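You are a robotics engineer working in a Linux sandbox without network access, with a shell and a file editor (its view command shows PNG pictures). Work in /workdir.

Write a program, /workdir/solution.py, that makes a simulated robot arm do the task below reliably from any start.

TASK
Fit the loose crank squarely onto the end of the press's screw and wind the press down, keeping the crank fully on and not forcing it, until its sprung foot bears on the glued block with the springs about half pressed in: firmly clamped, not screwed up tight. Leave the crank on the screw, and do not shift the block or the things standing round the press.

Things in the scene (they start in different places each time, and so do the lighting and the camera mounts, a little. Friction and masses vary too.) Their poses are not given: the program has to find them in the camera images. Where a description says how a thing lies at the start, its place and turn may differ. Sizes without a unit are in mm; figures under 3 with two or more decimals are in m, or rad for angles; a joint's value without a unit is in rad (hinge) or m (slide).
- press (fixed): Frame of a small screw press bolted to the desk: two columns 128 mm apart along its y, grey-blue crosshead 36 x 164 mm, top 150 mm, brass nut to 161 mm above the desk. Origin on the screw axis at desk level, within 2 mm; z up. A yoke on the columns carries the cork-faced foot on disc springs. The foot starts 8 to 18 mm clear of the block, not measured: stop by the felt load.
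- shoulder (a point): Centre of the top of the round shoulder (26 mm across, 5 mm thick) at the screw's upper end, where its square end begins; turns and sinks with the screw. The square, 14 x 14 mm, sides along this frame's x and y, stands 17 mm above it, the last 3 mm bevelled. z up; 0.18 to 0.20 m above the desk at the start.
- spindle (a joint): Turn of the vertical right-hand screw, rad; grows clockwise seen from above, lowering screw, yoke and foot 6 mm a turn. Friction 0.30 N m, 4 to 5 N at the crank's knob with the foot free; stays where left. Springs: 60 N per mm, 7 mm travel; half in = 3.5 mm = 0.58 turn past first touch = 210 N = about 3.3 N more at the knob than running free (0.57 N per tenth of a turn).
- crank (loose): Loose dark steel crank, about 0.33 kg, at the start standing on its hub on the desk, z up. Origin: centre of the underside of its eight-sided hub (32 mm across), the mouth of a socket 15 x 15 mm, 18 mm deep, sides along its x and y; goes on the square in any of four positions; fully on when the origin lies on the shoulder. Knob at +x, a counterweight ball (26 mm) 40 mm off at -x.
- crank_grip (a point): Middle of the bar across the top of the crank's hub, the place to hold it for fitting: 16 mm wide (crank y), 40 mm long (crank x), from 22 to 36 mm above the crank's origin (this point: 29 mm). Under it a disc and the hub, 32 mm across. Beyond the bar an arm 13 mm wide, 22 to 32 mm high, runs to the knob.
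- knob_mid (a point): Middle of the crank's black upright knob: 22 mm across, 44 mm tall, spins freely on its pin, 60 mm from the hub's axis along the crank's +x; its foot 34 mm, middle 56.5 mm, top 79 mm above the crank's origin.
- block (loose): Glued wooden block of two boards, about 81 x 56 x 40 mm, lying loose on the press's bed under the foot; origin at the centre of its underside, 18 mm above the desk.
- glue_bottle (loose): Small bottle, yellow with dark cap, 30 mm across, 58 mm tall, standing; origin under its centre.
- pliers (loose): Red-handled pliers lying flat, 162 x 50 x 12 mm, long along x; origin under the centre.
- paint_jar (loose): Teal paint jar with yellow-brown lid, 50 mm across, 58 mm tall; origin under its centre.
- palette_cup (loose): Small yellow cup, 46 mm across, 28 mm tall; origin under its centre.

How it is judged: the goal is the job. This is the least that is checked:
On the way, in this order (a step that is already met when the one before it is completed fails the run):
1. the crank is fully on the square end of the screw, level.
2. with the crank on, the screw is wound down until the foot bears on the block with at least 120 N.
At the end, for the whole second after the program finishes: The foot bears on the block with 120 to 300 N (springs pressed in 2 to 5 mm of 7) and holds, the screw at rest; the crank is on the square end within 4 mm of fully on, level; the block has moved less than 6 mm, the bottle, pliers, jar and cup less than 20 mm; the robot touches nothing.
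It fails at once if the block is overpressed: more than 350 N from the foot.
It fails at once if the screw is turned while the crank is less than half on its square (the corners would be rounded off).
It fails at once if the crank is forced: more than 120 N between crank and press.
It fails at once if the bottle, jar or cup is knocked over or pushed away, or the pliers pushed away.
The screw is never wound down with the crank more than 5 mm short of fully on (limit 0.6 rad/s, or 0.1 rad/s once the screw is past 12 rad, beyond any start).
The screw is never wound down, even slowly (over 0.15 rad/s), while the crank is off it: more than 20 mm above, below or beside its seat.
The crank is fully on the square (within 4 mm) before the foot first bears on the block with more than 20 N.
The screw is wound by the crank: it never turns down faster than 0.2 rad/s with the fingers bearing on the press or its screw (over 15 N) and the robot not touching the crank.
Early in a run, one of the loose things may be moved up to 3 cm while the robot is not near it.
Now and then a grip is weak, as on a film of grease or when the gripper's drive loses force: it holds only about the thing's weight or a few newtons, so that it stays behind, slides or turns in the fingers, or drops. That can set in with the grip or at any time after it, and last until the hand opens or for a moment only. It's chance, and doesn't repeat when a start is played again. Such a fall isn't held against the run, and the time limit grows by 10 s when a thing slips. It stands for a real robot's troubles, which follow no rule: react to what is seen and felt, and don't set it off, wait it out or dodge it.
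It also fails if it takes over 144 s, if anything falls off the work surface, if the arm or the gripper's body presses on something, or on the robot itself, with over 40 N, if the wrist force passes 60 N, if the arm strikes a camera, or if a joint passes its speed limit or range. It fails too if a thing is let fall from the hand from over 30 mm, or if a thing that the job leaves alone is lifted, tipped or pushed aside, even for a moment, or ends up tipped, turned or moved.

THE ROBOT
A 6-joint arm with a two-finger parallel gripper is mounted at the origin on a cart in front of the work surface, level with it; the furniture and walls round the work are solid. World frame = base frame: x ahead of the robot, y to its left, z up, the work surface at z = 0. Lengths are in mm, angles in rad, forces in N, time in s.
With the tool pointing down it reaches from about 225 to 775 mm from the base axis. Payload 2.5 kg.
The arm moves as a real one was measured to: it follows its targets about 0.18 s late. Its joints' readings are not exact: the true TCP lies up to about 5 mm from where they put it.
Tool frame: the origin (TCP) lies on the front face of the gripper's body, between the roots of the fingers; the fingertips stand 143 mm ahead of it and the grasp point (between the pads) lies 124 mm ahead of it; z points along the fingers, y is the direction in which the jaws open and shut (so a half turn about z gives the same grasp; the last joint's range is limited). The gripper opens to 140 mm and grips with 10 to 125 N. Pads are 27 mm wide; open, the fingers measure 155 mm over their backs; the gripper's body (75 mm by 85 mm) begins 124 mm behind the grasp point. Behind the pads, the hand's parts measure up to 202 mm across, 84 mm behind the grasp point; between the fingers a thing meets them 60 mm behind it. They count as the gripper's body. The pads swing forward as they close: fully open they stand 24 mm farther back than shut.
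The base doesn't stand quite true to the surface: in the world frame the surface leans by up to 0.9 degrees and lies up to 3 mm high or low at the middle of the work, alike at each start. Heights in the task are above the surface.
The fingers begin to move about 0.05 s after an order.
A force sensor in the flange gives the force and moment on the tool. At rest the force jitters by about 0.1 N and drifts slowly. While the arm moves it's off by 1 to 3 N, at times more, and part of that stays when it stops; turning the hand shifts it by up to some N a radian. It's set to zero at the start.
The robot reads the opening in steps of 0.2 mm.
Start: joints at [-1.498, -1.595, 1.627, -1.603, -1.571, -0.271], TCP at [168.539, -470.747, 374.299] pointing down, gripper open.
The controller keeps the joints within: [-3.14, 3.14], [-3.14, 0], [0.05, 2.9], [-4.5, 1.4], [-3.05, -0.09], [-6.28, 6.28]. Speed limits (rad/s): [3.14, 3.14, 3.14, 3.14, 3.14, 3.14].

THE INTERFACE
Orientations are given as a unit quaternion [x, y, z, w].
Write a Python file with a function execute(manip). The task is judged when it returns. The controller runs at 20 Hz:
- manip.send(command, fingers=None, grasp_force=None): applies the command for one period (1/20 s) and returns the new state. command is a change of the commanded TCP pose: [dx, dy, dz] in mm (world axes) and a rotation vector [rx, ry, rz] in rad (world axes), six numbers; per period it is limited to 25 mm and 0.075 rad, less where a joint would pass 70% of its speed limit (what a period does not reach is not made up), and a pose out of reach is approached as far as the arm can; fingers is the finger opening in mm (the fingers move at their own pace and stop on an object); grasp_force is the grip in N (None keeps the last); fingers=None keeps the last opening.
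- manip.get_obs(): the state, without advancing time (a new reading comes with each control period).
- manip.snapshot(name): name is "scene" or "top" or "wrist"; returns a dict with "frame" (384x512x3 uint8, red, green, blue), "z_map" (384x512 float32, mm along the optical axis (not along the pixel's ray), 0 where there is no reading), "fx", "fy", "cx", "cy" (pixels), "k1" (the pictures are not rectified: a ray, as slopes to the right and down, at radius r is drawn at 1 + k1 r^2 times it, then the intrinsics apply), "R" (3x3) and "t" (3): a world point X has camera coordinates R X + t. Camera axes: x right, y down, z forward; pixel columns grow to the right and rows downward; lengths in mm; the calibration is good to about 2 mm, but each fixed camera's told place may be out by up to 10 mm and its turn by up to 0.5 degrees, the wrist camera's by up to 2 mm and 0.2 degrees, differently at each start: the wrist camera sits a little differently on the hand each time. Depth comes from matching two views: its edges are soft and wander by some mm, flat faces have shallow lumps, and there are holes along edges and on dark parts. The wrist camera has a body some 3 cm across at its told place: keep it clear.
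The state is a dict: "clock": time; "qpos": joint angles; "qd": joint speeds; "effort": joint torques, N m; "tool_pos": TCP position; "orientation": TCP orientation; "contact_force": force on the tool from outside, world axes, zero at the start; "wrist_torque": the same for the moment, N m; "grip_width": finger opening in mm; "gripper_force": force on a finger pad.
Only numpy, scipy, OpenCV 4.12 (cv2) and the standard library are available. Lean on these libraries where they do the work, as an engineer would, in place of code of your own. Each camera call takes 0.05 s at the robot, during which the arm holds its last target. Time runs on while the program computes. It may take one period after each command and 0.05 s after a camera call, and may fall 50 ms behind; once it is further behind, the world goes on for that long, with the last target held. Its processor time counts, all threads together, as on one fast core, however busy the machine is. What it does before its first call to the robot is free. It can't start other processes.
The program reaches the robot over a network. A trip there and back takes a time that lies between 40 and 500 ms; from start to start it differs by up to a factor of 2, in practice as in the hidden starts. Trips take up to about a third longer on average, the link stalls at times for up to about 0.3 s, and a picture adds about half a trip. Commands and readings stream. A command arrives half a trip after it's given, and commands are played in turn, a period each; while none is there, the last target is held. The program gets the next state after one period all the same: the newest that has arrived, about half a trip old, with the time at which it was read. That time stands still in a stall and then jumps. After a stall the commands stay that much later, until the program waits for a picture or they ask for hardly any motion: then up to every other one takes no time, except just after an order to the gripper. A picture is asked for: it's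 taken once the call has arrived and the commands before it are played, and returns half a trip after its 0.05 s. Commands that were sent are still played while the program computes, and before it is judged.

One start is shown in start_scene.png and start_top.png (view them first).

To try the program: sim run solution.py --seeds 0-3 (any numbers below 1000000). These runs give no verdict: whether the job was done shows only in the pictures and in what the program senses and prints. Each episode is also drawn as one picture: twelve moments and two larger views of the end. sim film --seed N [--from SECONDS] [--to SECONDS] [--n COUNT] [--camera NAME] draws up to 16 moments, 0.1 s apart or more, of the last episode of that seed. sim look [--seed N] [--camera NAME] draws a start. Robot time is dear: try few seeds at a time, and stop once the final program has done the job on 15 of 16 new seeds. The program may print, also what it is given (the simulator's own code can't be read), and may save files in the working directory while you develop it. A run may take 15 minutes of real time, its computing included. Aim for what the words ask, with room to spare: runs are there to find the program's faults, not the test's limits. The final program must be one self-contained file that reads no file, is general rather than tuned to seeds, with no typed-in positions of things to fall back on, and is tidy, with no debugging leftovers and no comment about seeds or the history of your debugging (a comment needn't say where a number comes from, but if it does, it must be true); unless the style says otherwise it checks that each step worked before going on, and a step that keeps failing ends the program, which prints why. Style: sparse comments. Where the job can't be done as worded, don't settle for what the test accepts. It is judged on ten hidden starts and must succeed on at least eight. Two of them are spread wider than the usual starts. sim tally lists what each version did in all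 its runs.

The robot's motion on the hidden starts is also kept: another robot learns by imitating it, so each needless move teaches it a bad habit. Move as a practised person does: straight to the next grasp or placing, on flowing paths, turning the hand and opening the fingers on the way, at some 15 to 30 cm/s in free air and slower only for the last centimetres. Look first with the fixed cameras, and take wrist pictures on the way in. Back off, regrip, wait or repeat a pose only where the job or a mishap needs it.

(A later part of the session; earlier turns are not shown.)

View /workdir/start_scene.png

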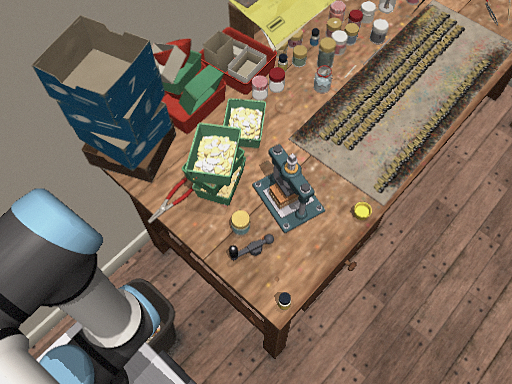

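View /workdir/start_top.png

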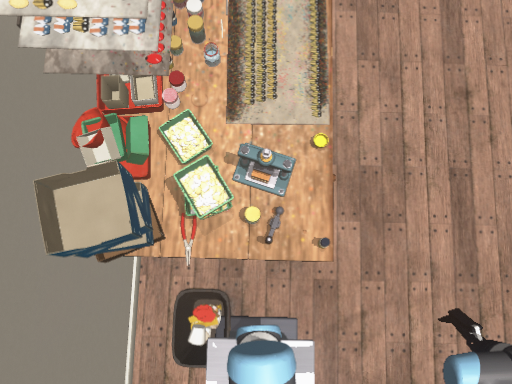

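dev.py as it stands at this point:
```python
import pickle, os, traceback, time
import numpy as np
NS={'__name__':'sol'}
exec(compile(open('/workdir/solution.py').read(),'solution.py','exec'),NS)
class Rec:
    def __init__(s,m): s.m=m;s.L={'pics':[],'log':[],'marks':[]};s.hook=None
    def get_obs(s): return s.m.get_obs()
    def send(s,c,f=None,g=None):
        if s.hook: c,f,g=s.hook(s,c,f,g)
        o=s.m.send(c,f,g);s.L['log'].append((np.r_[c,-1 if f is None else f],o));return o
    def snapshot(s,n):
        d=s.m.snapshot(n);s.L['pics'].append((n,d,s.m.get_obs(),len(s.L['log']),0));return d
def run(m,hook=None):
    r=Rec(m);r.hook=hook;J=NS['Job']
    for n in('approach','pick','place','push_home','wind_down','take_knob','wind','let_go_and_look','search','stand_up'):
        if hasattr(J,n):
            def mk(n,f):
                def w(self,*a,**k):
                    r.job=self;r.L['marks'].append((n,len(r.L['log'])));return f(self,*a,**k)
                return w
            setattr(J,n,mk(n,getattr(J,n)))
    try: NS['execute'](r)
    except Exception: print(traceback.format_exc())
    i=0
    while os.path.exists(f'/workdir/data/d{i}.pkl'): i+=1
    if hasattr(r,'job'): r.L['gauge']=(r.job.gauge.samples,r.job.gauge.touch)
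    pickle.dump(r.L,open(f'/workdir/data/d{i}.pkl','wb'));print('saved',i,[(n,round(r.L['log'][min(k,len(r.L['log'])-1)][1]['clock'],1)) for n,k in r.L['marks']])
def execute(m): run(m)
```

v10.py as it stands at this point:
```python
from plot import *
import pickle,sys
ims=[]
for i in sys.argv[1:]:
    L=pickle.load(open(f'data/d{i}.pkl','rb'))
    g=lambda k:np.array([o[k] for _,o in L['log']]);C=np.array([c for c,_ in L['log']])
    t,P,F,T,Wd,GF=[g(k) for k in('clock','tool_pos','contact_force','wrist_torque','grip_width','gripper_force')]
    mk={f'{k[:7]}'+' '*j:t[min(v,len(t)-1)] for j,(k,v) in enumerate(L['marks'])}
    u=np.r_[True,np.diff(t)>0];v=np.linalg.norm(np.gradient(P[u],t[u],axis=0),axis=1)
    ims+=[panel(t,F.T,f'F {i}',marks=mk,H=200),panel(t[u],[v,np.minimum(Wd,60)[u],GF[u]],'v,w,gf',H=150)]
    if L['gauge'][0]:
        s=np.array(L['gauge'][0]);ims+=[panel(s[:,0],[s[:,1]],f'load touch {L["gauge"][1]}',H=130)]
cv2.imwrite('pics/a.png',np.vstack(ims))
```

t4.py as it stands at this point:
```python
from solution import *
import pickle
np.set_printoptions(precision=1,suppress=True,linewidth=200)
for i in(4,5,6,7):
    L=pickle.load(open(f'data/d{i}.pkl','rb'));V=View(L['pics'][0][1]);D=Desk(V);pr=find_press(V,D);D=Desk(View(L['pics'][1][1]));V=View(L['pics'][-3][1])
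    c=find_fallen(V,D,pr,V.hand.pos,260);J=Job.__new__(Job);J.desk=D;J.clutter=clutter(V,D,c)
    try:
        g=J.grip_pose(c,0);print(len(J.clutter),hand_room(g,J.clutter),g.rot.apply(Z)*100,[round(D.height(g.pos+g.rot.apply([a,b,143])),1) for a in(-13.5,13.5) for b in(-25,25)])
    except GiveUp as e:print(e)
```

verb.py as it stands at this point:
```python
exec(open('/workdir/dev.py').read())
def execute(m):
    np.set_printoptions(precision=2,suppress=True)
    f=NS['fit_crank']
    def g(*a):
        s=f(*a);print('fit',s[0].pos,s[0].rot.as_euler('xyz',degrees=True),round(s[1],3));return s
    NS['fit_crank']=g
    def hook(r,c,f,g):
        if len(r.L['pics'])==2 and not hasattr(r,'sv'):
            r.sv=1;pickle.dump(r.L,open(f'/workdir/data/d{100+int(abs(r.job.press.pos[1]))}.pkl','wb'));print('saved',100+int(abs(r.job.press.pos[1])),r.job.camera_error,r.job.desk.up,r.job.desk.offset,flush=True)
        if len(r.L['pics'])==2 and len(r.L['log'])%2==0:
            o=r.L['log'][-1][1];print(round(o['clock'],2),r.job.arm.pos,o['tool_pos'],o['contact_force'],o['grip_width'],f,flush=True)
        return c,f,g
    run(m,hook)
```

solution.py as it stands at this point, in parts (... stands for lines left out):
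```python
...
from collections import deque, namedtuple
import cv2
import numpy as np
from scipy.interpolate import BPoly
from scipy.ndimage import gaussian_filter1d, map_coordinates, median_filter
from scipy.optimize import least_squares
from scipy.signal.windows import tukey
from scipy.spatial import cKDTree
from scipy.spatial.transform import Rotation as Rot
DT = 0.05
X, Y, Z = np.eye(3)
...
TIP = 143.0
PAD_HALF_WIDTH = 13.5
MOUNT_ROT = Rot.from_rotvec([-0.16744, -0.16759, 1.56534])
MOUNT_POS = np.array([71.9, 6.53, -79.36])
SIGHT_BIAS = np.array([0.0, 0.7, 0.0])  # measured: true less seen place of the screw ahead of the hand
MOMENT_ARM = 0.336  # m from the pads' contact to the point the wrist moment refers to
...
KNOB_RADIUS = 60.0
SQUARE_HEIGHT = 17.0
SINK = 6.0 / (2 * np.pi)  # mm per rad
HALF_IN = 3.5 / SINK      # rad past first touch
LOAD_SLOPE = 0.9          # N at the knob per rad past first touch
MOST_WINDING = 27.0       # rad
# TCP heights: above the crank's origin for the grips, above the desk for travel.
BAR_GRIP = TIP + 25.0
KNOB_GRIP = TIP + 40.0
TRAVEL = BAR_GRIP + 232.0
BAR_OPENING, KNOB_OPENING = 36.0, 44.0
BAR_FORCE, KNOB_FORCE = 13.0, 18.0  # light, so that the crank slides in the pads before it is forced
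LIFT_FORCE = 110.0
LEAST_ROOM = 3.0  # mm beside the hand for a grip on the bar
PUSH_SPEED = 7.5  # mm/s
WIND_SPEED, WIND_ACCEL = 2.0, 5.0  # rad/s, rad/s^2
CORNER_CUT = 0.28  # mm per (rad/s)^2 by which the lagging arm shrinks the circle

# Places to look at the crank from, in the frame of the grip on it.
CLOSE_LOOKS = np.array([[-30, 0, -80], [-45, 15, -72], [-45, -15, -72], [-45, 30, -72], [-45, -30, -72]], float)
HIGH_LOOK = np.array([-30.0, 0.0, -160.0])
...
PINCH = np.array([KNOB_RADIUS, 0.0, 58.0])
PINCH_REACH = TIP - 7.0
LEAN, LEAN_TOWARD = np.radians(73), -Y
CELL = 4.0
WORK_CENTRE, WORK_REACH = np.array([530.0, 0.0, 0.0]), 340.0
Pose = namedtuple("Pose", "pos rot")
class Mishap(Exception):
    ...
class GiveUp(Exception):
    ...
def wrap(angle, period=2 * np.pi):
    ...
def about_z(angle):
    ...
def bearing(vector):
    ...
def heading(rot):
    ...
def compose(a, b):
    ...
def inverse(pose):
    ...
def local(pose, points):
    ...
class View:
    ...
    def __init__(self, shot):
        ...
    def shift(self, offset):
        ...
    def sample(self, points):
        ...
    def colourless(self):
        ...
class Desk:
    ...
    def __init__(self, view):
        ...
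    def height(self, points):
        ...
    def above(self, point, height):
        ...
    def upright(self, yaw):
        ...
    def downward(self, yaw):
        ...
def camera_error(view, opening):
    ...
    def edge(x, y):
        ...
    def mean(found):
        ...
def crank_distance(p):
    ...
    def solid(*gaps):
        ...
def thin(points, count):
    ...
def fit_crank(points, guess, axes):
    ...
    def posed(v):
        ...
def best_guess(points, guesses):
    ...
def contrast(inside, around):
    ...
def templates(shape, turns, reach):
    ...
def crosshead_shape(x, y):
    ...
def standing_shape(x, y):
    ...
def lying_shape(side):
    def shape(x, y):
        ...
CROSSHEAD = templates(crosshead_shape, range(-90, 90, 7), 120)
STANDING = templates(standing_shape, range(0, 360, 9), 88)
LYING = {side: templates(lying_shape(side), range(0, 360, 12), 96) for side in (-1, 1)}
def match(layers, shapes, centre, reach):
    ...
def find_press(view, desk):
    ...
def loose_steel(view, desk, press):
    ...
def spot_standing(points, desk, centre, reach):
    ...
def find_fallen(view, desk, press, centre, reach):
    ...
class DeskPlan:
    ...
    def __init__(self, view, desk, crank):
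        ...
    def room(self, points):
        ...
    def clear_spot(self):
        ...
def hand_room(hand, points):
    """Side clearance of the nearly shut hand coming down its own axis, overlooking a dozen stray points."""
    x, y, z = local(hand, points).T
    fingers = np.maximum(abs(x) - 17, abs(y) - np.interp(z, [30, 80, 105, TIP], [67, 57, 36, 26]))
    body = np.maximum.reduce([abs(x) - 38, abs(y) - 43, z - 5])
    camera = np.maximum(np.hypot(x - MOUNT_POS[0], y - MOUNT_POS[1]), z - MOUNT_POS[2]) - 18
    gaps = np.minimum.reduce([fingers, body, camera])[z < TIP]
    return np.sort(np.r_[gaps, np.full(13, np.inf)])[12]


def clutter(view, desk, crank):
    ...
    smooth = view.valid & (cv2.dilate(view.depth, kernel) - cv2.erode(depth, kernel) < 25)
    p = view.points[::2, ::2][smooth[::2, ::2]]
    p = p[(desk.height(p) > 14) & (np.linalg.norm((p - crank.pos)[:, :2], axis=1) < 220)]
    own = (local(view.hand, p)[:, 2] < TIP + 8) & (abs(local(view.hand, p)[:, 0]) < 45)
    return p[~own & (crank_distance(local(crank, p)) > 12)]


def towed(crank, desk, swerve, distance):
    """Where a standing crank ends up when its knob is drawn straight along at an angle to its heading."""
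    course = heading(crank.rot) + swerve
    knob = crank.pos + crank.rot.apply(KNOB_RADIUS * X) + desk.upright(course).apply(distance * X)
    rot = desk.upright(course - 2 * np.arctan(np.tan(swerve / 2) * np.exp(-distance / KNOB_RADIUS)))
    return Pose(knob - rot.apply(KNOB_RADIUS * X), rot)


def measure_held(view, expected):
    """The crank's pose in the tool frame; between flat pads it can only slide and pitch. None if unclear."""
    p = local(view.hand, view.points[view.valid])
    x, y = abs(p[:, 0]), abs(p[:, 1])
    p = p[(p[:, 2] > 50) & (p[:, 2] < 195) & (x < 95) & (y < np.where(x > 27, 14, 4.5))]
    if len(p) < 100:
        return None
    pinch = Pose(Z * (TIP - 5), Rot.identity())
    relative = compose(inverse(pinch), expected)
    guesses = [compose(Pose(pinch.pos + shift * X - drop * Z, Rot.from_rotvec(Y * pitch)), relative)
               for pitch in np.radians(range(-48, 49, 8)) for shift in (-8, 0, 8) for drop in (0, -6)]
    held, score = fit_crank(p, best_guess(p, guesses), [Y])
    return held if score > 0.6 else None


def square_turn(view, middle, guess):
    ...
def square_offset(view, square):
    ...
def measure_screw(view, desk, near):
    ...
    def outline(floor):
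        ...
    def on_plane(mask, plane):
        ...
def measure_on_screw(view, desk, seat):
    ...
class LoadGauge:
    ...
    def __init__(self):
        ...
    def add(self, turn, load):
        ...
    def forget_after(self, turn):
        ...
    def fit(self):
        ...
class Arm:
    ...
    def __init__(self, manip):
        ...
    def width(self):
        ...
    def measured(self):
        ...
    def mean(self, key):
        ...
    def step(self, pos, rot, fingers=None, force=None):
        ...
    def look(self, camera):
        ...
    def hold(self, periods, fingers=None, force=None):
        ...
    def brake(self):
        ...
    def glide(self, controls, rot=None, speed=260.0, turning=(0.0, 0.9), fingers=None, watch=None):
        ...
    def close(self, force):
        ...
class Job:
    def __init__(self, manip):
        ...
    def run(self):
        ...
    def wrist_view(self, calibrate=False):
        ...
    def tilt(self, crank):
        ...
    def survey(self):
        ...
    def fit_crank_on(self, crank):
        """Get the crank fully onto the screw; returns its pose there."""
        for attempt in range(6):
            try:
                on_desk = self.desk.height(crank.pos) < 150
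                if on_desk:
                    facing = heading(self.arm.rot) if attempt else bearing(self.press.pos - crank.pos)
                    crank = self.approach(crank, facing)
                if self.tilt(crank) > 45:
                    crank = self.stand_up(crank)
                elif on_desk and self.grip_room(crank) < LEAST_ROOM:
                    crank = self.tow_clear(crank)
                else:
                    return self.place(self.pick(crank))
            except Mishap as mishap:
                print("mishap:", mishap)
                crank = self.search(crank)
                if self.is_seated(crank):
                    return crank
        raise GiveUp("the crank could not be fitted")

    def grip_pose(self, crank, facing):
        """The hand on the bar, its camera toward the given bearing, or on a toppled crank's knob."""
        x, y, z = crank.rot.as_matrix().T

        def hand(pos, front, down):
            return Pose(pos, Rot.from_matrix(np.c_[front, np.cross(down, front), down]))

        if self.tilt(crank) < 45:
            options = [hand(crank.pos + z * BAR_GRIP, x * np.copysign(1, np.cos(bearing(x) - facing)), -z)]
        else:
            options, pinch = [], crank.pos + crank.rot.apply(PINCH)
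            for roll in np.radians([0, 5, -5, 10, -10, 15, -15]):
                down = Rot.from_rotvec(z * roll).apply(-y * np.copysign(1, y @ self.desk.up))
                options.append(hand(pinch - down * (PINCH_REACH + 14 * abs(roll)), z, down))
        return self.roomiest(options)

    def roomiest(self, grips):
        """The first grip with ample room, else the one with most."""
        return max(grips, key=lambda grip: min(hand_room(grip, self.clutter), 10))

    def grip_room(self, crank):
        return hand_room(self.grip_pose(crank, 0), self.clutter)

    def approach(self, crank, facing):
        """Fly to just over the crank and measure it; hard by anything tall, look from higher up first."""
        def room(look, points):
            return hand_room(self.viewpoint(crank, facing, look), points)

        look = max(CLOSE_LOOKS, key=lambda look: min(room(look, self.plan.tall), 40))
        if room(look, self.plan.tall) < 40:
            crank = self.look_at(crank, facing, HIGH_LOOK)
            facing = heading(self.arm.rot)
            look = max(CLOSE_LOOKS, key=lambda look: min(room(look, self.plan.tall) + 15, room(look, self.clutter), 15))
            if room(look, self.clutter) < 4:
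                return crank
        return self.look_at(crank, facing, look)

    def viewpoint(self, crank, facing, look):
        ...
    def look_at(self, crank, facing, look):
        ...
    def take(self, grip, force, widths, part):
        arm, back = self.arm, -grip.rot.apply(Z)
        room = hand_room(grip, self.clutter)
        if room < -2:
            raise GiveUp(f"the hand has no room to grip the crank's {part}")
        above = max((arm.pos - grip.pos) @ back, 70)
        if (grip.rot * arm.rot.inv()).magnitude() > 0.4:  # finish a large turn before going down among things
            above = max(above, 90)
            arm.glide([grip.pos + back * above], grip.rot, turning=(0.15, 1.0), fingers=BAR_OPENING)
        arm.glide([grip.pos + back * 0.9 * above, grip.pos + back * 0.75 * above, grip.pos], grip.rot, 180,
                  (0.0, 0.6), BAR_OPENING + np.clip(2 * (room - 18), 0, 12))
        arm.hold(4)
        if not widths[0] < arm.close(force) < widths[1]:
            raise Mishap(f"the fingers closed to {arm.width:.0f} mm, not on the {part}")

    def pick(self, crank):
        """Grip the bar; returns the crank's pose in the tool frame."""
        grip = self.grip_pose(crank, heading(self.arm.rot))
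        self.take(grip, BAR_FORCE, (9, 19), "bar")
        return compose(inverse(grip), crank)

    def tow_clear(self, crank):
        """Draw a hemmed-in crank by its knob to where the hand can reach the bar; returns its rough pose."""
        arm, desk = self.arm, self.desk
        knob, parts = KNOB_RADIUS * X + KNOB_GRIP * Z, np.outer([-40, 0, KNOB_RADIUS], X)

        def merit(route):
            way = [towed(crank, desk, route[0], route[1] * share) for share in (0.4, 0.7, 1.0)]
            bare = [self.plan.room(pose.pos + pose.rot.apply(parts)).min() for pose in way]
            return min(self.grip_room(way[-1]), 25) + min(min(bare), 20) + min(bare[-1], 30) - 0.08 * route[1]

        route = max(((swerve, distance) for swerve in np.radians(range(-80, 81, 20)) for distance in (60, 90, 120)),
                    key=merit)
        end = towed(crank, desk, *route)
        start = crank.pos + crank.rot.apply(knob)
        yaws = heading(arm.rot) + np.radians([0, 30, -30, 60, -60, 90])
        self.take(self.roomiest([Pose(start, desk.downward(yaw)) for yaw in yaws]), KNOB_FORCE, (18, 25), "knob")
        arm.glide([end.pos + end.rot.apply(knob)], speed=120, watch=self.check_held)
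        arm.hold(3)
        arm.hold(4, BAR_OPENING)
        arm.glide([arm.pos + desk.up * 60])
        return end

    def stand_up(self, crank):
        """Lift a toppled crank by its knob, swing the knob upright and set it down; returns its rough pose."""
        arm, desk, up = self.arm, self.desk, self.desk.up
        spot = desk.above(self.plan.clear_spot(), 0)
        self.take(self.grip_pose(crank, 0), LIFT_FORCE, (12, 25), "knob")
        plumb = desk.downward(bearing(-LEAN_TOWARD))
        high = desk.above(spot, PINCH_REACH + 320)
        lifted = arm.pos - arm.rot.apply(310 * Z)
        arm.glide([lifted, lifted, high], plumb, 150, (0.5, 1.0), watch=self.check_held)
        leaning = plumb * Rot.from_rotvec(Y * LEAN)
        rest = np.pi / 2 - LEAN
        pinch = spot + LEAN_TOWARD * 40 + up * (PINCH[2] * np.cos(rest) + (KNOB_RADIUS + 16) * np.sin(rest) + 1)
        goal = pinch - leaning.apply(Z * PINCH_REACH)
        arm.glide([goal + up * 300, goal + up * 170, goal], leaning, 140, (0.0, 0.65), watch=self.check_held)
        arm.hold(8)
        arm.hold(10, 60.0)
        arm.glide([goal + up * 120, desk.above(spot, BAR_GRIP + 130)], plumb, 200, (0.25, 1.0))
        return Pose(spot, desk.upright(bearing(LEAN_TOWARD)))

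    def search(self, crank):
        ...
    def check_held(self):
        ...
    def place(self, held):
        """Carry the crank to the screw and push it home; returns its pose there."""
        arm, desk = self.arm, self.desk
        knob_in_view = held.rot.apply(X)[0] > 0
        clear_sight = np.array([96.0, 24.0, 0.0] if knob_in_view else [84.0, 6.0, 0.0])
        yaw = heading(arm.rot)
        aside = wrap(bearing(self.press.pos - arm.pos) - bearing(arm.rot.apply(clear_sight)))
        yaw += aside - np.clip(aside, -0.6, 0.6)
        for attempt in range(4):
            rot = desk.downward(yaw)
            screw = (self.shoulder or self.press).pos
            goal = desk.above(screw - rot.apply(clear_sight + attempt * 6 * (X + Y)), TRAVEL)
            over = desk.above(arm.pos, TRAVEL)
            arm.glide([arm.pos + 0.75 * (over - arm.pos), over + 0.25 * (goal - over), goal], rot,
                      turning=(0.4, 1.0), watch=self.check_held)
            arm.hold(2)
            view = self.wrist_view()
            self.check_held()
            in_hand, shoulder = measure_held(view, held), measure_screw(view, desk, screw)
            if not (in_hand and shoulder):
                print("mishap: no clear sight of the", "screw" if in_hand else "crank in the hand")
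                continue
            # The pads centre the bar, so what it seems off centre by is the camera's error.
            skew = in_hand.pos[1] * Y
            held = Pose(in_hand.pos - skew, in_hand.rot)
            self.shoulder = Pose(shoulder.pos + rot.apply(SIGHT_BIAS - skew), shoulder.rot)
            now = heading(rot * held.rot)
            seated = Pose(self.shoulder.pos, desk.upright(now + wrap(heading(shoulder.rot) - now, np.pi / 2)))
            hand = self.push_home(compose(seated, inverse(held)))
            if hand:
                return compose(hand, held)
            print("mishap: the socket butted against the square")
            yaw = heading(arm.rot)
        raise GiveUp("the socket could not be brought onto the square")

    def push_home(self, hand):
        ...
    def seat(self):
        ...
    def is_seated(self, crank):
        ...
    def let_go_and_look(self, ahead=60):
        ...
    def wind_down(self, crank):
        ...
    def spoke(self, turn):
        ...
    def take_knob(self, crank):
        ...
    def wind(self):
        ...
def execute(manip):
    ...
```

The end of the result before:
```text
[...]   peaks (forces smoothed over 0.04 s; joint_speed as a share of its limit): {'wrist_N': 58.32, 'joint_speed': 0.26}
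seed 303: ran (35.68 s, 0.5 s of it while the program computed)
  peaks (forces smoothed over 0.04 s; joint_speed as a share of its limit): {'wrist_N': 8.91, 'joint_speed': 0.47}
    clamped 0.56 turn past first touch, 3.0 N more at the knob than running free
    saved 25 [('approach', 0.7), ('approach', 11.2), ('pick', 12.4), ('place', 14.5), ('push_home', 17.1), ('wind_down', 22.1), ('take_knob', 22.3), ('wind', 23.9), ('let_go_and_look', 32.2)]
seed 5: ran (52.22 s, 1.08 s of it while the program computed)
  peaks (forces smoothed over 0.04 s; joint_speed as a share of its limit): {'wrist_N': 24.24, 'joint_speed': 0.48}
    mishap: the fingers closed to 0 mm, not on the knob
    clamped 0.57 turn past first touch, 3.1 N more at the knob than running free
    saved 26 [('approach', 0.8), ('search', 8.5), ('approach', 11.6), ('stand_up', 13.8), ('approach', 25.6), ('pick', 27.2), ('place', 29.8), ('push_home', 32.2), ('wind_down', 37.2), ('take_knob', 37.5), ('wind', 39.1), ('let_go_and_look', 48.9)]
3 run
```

```bash
cd /workdir; sim film --seed 512 --from 3.5 --to 8.3 --n 12 --camera wrist;  sim film --seed 5 --from 3.5 --to 8.5 --n 12 --camera wrist; sim film --seed 512 --from 7 --to 8.3 --n 2 --camera scene
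```

View /workdir/pics/part_13_512.png

View /workdir/pics/part_14_5.png

View /workdir/pics/part_15_512.png

```text
picture: /workdir/pics/part_13_512.png
picture: /workdir/pics/part_14_5.png
picture: /workdir/pics/part_15_512.png
```

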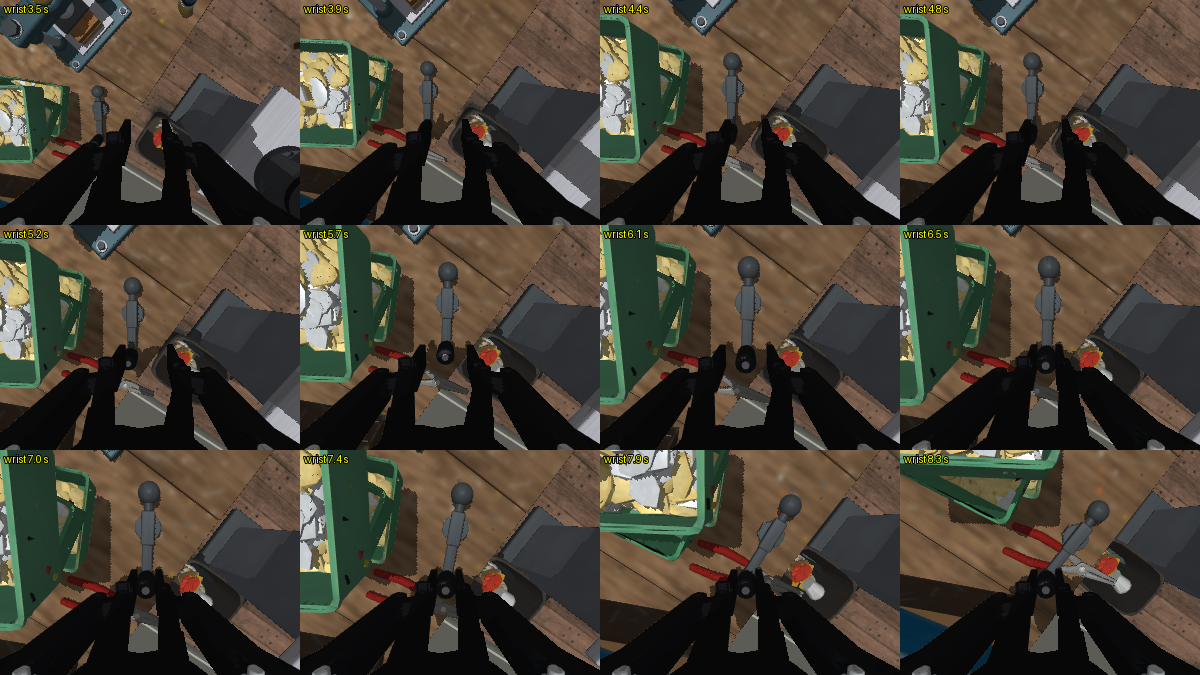

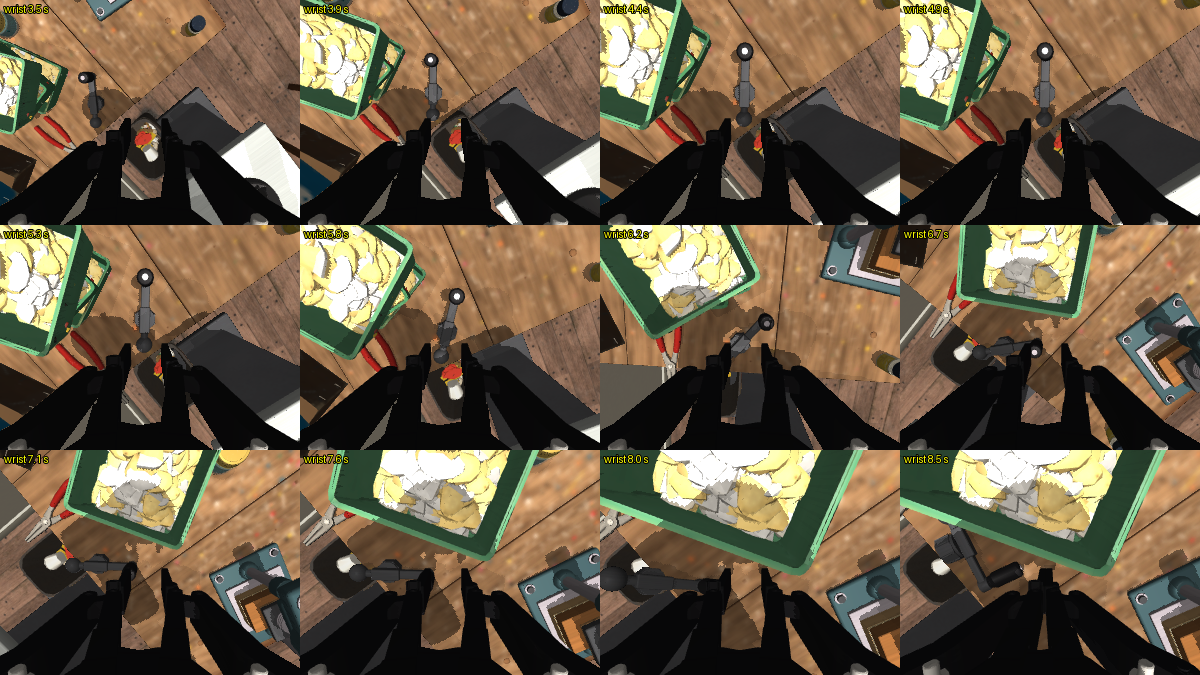

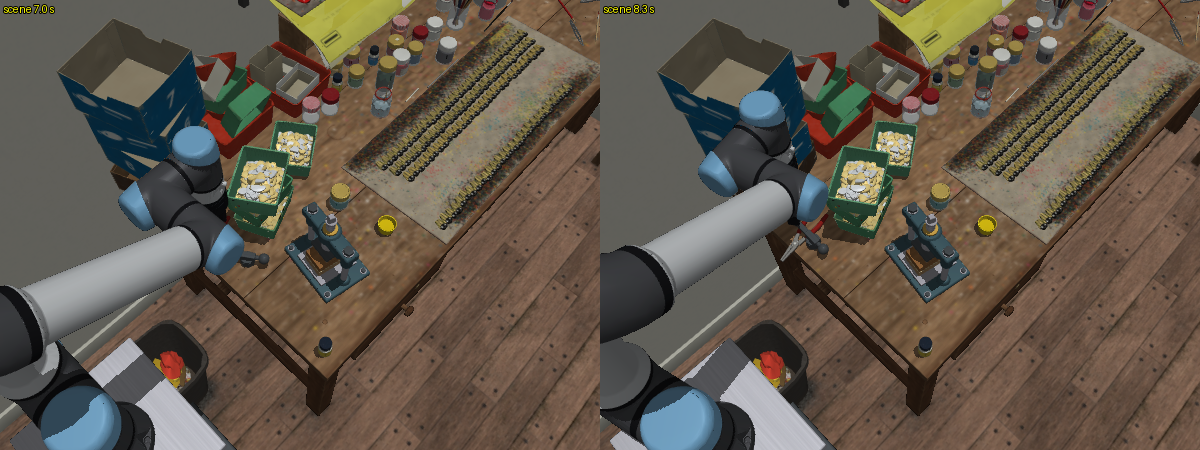

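```bash
cd /workdir; cat > t10.py <<'E'
from solution import *
import pickle
np.set_printoptions(precision=1,suppress=True,linewidth=200)
L=pickle.load(open('data/d23.pkl','rb'));V=View(L['pics'][1][1]);ce=camera_error(V,36);V.shift(-V.hand.rot.apply(ce))
ys=np.arange(15,80,.5)
for z in range(-15,146,10):
    o=[]
    for s in(-1,1):
        I=V.sample(V.hand.pos+V.hand.rot.apply(np.c_[0*ys+13.5,s*ys,0*ys+z]));d=(I<32)&(I>1);o.append((ys[d].max() if d.any() else None,ys[I>1].max() if (I>1).any() else None))
    print(z,o)
cv2.imwrite('pics/a.png',cv2.resize((255*(V.rgb[...,::-1]/255)**.45).astype(np.uint8),None,fx=2,fy=2))
E
python3 t10.py
```

View /workdir/pics/a.png

```text
-15 [(np.float64(50.5), np.float64(50.5)), (np.float64(59.5), np.float64(59.5))]
-5 [(np.float64(54.0), np.float64(56.5)), (np.float64(56.0), np.float64(65.5))]
5 [(np.float64(53.0), np.float64(63.0)), (np.float64(54.5), np.float64(72.0))]
15 [(np.float64(51.5), np.float64(69.5)), (np.float64(53.5), np.float64(78.5))]
25 [(np.float64(51.0), np.float64(76.5)), (np.float64(56.0), np.float64(79.5))]
35 [(np.float64(49.5), np.float64(79.5)), (np.float64(50.5), np.float64(79.5))]
45 [(np.float64(48.0), np.float64(79.5)), (np.float64(49.5), np.float64(79.5))]
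55 [(np.float64(46.5), np.float64(79.5)), (np.float64(48.5), np.float64(79.5))]
65 [(np.float64(43.5), np.float64(79.5)), (np.float64(45.5), np.float64(79.5))]
75 [(np.float64(31.0), np.float64(79.5)), (np.float64(28.0), np.float64(79.5))]
85 [(np.float64(33.0), np.float64(79.5)), (np.float64(27.5), np.float64(79.5))]
95 [(np.float64(23.5), np.float64(79.5)), (np.float64(24.5), np.float64(79.5))]
105 [(np.float64(23.5), np.float64(79.5)), (np.float64(24.5), np.float64(79.5))]
115 [(np.float64(23.5), np.float64(79.5)), (np.float64(24.5), np.float64(79.5))]
125 [(np.float64(23.5), np.float64(79.5)), (np.float64(24.5), np.float64(79.5))]
135 [(np.float64(23.5), np.float64(79.5)), (np.float64(24.0), np.float64(79.5))]
145 [(None, np.float64(79.5)), (None, np.float64(79.5))]
```

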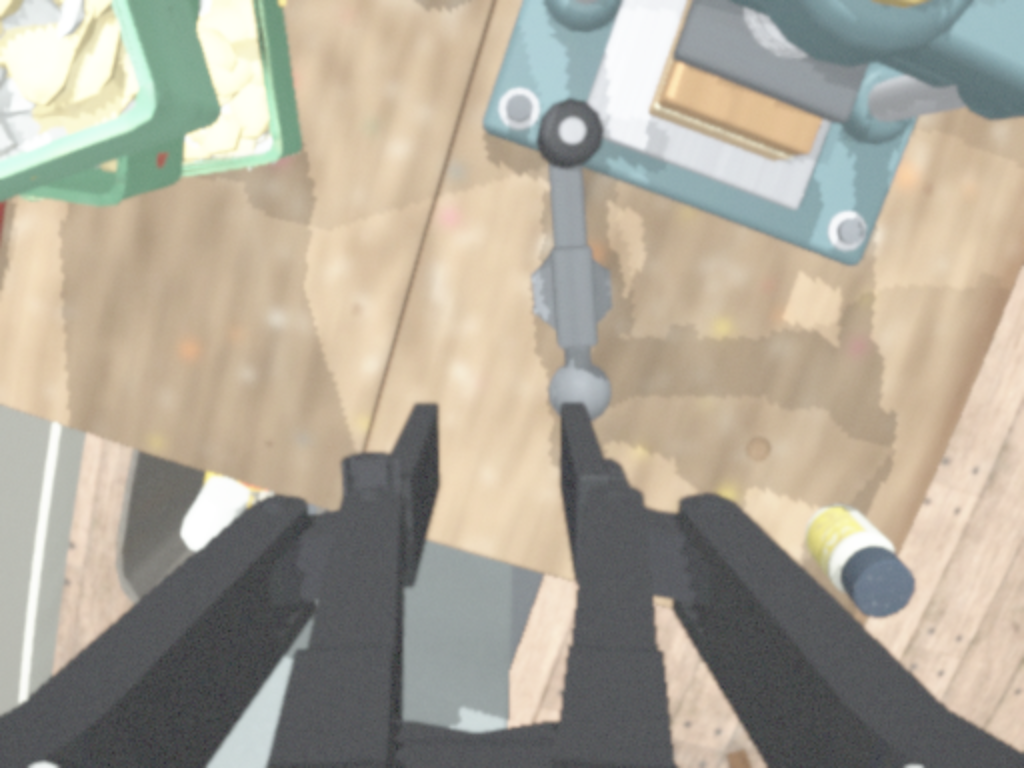

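```bash
cd /workdir; python3 - <<'E'
s=open('solution.py').read()
def rep(a,b,n=1):
    global s
    assert s.count(a)==n,(a,s.count(a))
    s=s.replace(a,b)
def between(a,b,new):
    global s
    i=s.index(a);j=s.index(b,i);s=s[:i]+new+s[j:]
rep("np.interp(z, [30, 80, 105, TIP], [67, 57, 36, 26])","np.interp(z, [-20, 0, 68, 78, 100], [64, 57, 49, 38, 26])")
between("def towed(","def measure_held(","")
between("    def tow_clear(","    def stand_up(","")
rep('''                on_desk = self.desk.height(crank.pos) < 150
                if on_desk:
''','''                if self.desk.height(crank.pos) < 150:
''')
rep('''                if self.tilt(crank) > 45:
                    crank = self.stand_up(crank)
                elif on_desk and self.grip_room(crank) < LEAST_ROOM:
                    crank = self.tow_clear(crank)
                else:
                    return self.place(self.pick(crank))
''','''                if self.tilt(crank) < 45:
                    return self.place(self.pick(crank))
                crank = self.stand_up(crank)
''')
rep("LEAST_ROOM = 3.0  # mm beside the hand for a grip on the bar\n","")
between("    def grip_pose(","    def approach(",'''    def grip_pose(self, crank, facing):
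        """The hand on the bar, its camera toward the given bearing, or on a toppled crank's knob.

        The hand is rolled sideways just as far as it takes to clear what stands beside the crank.
        """
        x, y, z = crank.rot.as_matrix().T
        grips = []
        for roll in np.radians([0, 3, -3, 6, -6, 9, -9, 12, -12, 15, -15]):
            if self.tilt(crank) < 45:
                rolled, edge = Rot.from_rotvec(x * roll), -16 * np.sign(roll) * y  # closing tips the hub on its edge
                front, down = x * np.copysign(1, np.cos(bearing(x) - facing)), rolled.apply(-z)
                pos = crank.pos + edge + rolled.apply(z * BAR_GRIP - edge)
            else:
                front, down = z, Rot.from_rotvec(z * roll).apply(-y * np.copysign(1, y @ self.desk.up))
                pos = crank.pos + crank.rot.apply(PINCH) - down * (PINCH_REACH + 14 * abs(roll))
            grips.append(Pose(pos, Rot.from_matrix(np.c_[front, np.cross(down, front), down])))
            if hand_room(grips[-1], self.clutter) > 7:
                return grips[-1]
        return max(grips, key=lambda grip: hand_room(grip, self.clutter))

''')
rep('''        return compose(inverse(grip), crank)
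''','''        ends = X if grip.rot.apply(X) @ crank.rot.apply(X) > 0 else Y
        return Pose(Z * BAR_GRIP, Rot.from_rotvec(ends * np.pi))
''')
rep('''        if (grip.rot * arm.rot.inv()).magnitude() > 0.4:  # finish a large turn before going down among things
            above = max(above, 90)
            arm.glide([grip.pos + back * above], grip.rot, turning=(0.15, 1.0), fingers=BAR_OPENING)
''','''        if (grip.rot * arm.rot.inv()).magnitude() > 0.4:  # finish a large turn before going down among things
            arm.glide([grip.pos + back * above], grip.rot, fingers=BAR_OPENING)
''')
rep('''        yaw += aside - np.clip(aside, -0.6, 0.6)
''','''        yaw += aside - np.clip(aside, -0.6, 0.6)
        back = -arm.rot.apply(Z)
''')
rep('''            arm.glide([arm.pos + 0.75 * (over - arm.pos), over + 0.25 * (goal - over), goal], rot,
                      turning=(0.4, 1.0), watch=self.check_held)
''','''            out = arm.pos - arm.rot.apply(Z) * 0.75 * np.linalg.norm(over - arm.pos)
            arm.glide([out, over + 0.25 * (goal - over), goal], rot, turning=(0.4, 1.0), watch=self.check_held)
''')
rep("        back = -arm.rot.apply(Z)\n","")
open('solution.py','w').write(s)
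E
cat > t11.py <<'E'
from solution import *
import pickle,time
np.set_printoptions(precision=1,suppress=True,linewidth=200)
for i in [0,2,6,7,21,22,25,26,24]:
    L=pickle.load(open(f'data/d{i}.pkl','rb'))
    class M:
        def get_obs(s):return L['log'][0][1]
        def snapshot(s,n):return L['pics'][0][1]
    J=Job(M());c0=J.survey();f=bearing(J.press.pos-c0.pos);tr=[round(hand_room(J.viewpoint(c0,f,l),J.plan.tall)) for l in CLOSE_LOOKS]
    V=View(L['pics'][1][1]);V.shift(-V.hand.rot.apply(camera_error(V,36)));D=J.desk=Desk(V);pts=loose_steel(V,D,J.press);c,s=fit_crank(pts,spot_standing(pts,D,c0.pos,64),[Z])
    g0=J.grip_pose(c,f);J.clutter=clutter(V,D,c);t=time.process_time();g=J.grip_pose(c,f);t=time.process_time()-t
    print(i,tr,c.pos,round(s,2),'plain',round(hand_room(g0,J.clutter),1),'roll',np.degrees((g.rot*g0.rot.inv()).magnitude()).round(),round(hand_room(g,J.clutter),1),'tips',local(c,g.pos+g.rot.apply([[0,y,143] for y in(-18,-8,8,18)]))[:,1:].ravel(),round(t,3))
E
python3 t11.py
```

```text
0 [74, 75, 71, 74, 64] [520.5 -57.8  -1.1] 0.96 plain 24.1 roll 0.0 24.1 tips [ 18.  25.   8.  25.  -8.  25. -18.  25.] 0.001
2 [68, 82, 68, 84, 62] [485.9  78.1  -0.8] 0.98 plain 3.5 roll 3.0 7.8 tips [-16.6  26.7  -6.7  26.2   9.3  25.4  19.3  24.9] 0.002
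6 [57, 56, 53, 41, 46] [449.6 108.9  -0.6] 0.98 plain 14.6 roll 0.0 14.6 tips [ 18.  25.   8.  25.  -8.  25. -18.  25.] 0.001
7 [122, 125, 112, 111, 103] [507.1 -16.8  -0. ] 0.96 plain 14.0 roll 0.0 14.0 tips [-18.  25.  -8.  25.   8.  25.  18.  25.] 0.001
21 [37, 52, 30, 64, 20] [484.6 153.8  -0.2] 0.97 plain -15.5 roll 15.0 5.0 tips [ 10.4  32.9   0.7  30.4 -14.7  26.2 -24.4  23.6] 0.008
22 [57, 56, 53, 41, 46] [449.8 109.9  -0.5] 0.98 plain 8.6 roll 0.0 8.6 tips [ 18.  25.   8.  25.  -8.  25. -18.  25.] 0.001
25 [37, 52, 30, 64, 20] [484.9 153.7  -0.2] 0.96 plain -9.8 roll 15.0 4.6 tips [ 10.4  32.9   0.7  30.4 -14.7  26.2 -24.4  23.6] 0.008
26 [57, 56, 53, 41, 46] [449.8 110.4  -0.5] 0.97 plain 8.7 roll 0.0 8.7 tips [ 18.  25.   8.  25.  -8.  25. -18.  25.] 0.001
24 [34, 19, 49, 4, 61] [453.5  58.6  -2.9] 0.96 plain 31.5 roll 0.0 31.5 tips [ 18.  25.   8.  25.  -8.  25. -18.  25.] 0.001
```

```bash
cd /workdir; sim run dev.py --seeds 512,303,5 | grep -v -e drawn -e printed; sim film --seed 303 --from 4 --to 10 --n 12 --camera wrist
```

View /workdir/pics/part_16_303.png

```text
seed 512: ran (29.63 s, 0.42 s of it while the program computed)
  peaks (forces smoothed over 0.04 s; joint_speed as a share of its limit): {'wrist_N': 11.09, 'joint_speed': 0.35}
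    clamped 0.56 turn past first touch, 3.1 N more at the knob than running free
    saved 29 [('approach', 0.6), ('pick', 4.6), ('place', 6.5), ('push_home', 9.1), ('wind_down', 14.0), ('take_knob', 14.2), ('wind', 15.8), ('let_go_and_look', 26.3)]
seed 303: ran (29.05 s, 0.42 s of it while the program computed)
  peaks (forces smoothed over 0.04 s; joint_speed as a share of its limit): {'wrist_N': 14.53, 'joint_speed': 0.3}
    clamped 0.58 turn past first touch, 2.9 N more at the knob than running free
    saved 28 [('approach', 0.7), ('pick', 4.7), ('place', 6.7), ('push_home', 9.6), ('wind_down', 15.8), ('take_knob', 16.0), ('wind', 17.7), ('let_go_and_look', 25.9)]
seed 5: ran (29.35 s, 0.4 s of it while the program computed)
  peaks (forces smoothed over 0.04 s; joint_speed as a share of its limit): {'wrist_N': 9.73, 'joint_speed': 0.26}
    clamped 0.57 turn past first touch, 3.1 N more at the knob than running free
    saved 27 [('approach', 0.8), ('pick', 4.6), ('place', 6.6), ('push_home', 9.3), ('wind_down', 14.3), ('take_knob', 14.5), ('wind', 16.2), ('let_go_and_look', 25.8)]
3 run
picture: /workdir/pics/part_16_303.png
```

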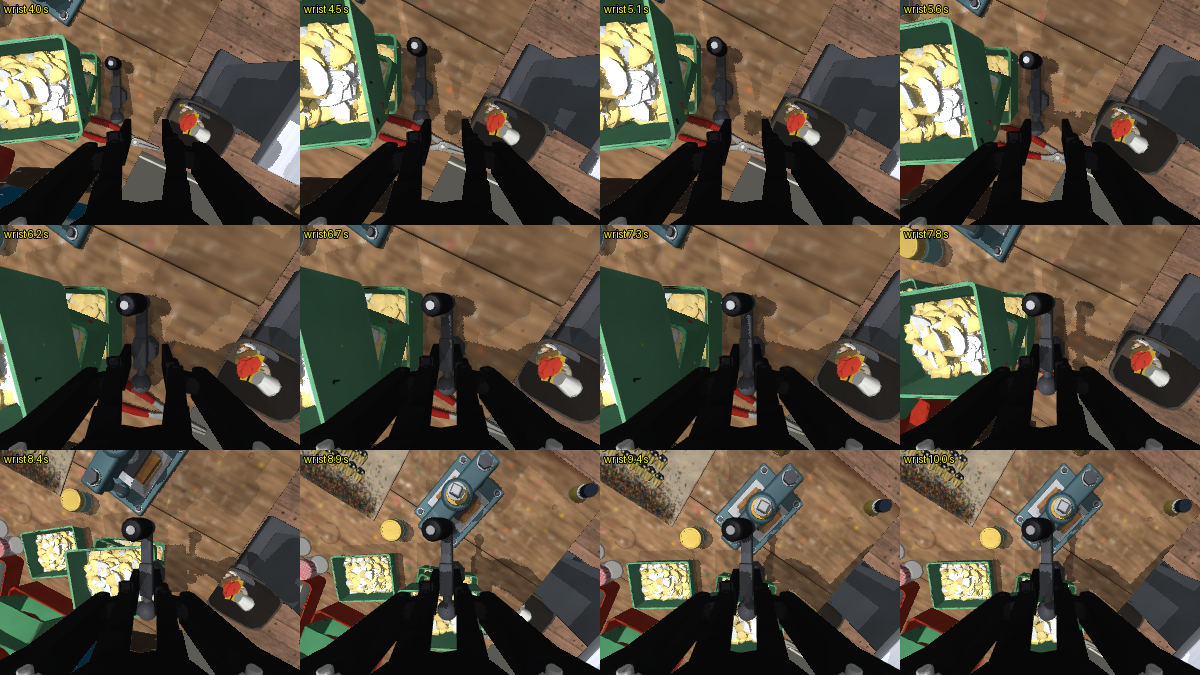

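```bash
cd /workdir; cat > t12.py <<'E'
from solution import *
import pickle
np.set_printoptions(precision=2,suppress=True,linewidth=200)
for i in (28,0,1,2,3,8,9,10,11,12,13,15,20,23,24,27,29):
    L=pickle.load(open(f'data/d{i}.pkl','rb'));M=L['marks']
    kp=[k for n,k in M if n=='pick'][-1];V=View([p for p in L['pics'] if p[3]<=kp][-1][1]);ce=camera_error(V,36)
    k=[k for n,k in M if n=='push_home'][0];V=View([p for p in L['pics'] if p[3]<=k][-1][1]);V.shift(-V.hand.rot.apply(ce))
    p=local(V.hand,V.points[V.valid]);x,y=abs(p[:,0]),abs(p[:,1]);p=p[(p[:,2]>50)&(p[:,2]<195)&(x<95)&(y<np.where(x>27,26,4.5))]
    g=best_guess(p,[Pose(168*Z,Rot.from_rotvec(a*np.pi)) for a in(X,Y)])
    h,s=fit_crank(p,g,[X,Y]);h0,s0=fit_crank(p,g,[Y])
    print(i,'knob' if g.rot.apply(X)[0]>0 else 'ball',np.degrees((g.rot.inv()*h.rot).as_rotvec()),h.pos,(h.pos+h.rot.apply(31*Z))[1].round(2),round(s,2),'|',h0.pos,round(s0,2))
E
python3 t12.py; python3 v10.py 28
```

```text
28 knob [-15.28  -0.1    0.  ] [  0.68   7.44 170.83] -0.73 0.97 | [ -0.3   -3.05 171.57] 0.78
0 knob [-0.26  0.01  0.  ] [  0.64  -0.9  168.79] -1.05 0.96 | [  0.62  -1.15 168.78] 0.96
1 ball [-1.45 -0.12  0.  ] [ -0.93  -0.75 169.03] 0.03 0.96 | [ -0.76   0.35 169.11] 0.95
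2 ball [ 0.07 -0.04  0.  ] [  0.47   0.29 168.9 ] 0.25 0.96 | [  0.47   0.24 168.9 ] 0.96
3 ball [-1.28  0.01  0.  ] [ -0.53  -1.13 169.08] -0.44 0.96 | [ -0.53  -0.23 169.09] 0.96
8 ball [-0.26 -0.1   0.  ] [  0.26   0.31 168.9 ] 0.45 0.96 | [  0.29   0.48 168.91] 0.96
9 ball [-0.75  0.02  0.  ] [  0.    -0.17 168.78] 0.23 0.95 | [ -0.02   0.37 168.77] 0.95
10 knob [-0.76  0.13  0.  ] [  0.88  -0.25 169.05] -0.66 0.96 | [  0.69  -0.61 169.  ] 0.96
11 knob [-2.67  0.1   0.  ] [  0.12   1.64 168.55] 0.2 0.95 | [  0.02  -0.43 168.62] 0.96
12 knob [-0.36 -0.    0.  ] [ -0.26   0.03 168.23] -0.17 0.96 | [ -0.18  -0.4  168.24] 0.96
13 knob [-0.65  0.01  0.  ] [ -0.01   0.19 168.48] -0.17 0.96 | [ -0.08  -0.18 168.48] 0.96
15 ball [0.48 0.11 0.  ] [  0.75  -0.51 168.66] -0.76 0.94 | [  0.76  -0.86 168.66] 0.94
20 ball [-0.44  0.14  0.  ] [ -0.66   0.1  168.33] 0.34 0.97 | [ -0.67   0.41 168.33] 0.97
23 knob [-1.64  0.01  0.  ] [ -1.03   0.98 167.9 ] 0.09 0.96 | [ -1.05   0.21 167.91] 0.96
24 knob [-1.87  0.03  0.  ] [  0.34   0.74 168.05] -0.28 0.95 | [  0.36  -0.36 168.06] 0.96
27 knob [1.31 0.01 0.  ] [  0.5   -1.01 168.65] -0.3 0.96 | [  0.49  -0.48 168.66] 0.96
29 ball [3.26 0.19 0.  ] [  1.41   1.81 169.82] 0.05 0.96 | [  1.3   -0.81 169.78] 0.96
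```

```bash
cd /workdir; python3 - <<'E'
s=open('solution.py').read()
def rep(a,b,n=1):
    global s
    assert s.count(a)==n,(a,s.count(a))
    s=s.replace(a,b)
rep('''        ends = X if grip.rot.apply(X) @ crank.rot.apply(X) > 0 else Y
        return Pose(Z * BAR_GRIP, Rot.from_rotvec(ends * np.pi))
''','''        held = compose(inverse(grip), crank)
        return Pose(held.pos - off_centre(held), held.rot)
''')
rep("  # closing tips the hub on its edge","  # keeps the low fingertip off the disc")
rep('''def measure_held(view, expected):
    """The crank's pose in the tool frame; between flat pads it can only slide and pitch. None if unclear."""
''','''def off_centre(held):
    """How far the gripped part of the bar lies from midway between the pads."""
    return Y * (held.pos + held.rot.apply(32 * Z))[1]


def measure_held(view, expected):
    """The crank's pose in the tool frame, or None if unclear."""
''')
rep("(y < np.where(x > 27, 14, 4.5))]","(y < np.where(x > 27, 14 + 55 * abs(expected.rot.apply(Z)[1]), 4.5))]")
rep('''    held, score = fit_crank(p, best_guess(p, guesses), [Y])
    return held if score > 0.6 else None
''','''    guess = best_guess(p, guesses)
    held, score = fit_crank(p, guess, [X, Y])
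    if abs(held.rot.apply(Z)[1] - guess.rot.apply(Z)[1]) < np.radians(4):  # a slight roll is within the depth's noise
        held, score = fit_crank(p, guess, [Y])
    return held if score > 0.6 else None
''')
rep("skew = in_hand.pos[1] * Y","skew = off_centre(in_hand)")
open('solution.py','w').write(s)
E
cat > verb.py <<'E'
exec(open('/workdir/dev.py').read())
def execute(m):
    np.set_printoptions(precision=2,suppress=True)
    f=NS['measure_held']
    def g(*a):
        s=f(*a);print('exp',a[1].pos,a[1].rot.apply([0,0,1]),'got',s and (s.pos,s.rot.apply([0,0,1])));return s
    NS['measure_held']=g
    run(m)
E
sim run verb.py --seeds 303,512 | grep -v -e drawn -e printed; python3 v10.py 30 31
```

View /workdir/pics/a.png

```text
seed 303: ran (27.61 s, 0.4 s of it while the program computed)
  peaks (forces smoothed over 0.04 s; joint_speed as a share of its limit): {'wrist_N': 19.03, 'joint_speed': 0.3}
    exp [  0.     8.28 172.14] [ 0.   -0.26 -0.97] got (array([  0.68,   7.53, 170.79]), array([-0.  , -0.26, -0.97]))
    clamped 0.57 turn past first touch, 2.9 N more at the knob than running free
    saved 30 [('approach', 0.7), ('pick', 4.7), ('place', 6.7), ('push_home', 9.5), ('wind_down', 14.2), ('take_knob', 14.4), ('wind', 16.2), ('let_go_and_look', 24.5)]
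seed 512: ran (36.03 s, 0.56 s of it while the program computed)
  peaks (forces smoothed over 0.04 s; joint_speed as a share of its limit): {'wrist_N': 10.24, 'joint_speed': 0.33}
    mishap: the crank slipped out of the fingers
    exp [  0.     5.01 170.5 ] [-0.   -0.16 -0.99] got (array([  1.23,   4.95, 170.98]), array([-0.  , -0.16, -0.99]))
    clamped 0.56 turn past first touch, 3.1 N more at the knob than running free
    saved 31 [('approach', 0.6), ('pick', 4.6), ('place', 6.5), ('search', 7.4), ('approach', 7.8), ('pick', 10.9), ('place', 12.8), ('push_home', 15.2), ('wind_down', 20.4), ('take_knob', 20.6), ('wind', 22.2), ('let_go_and_look', 32.9)]
2 run
```

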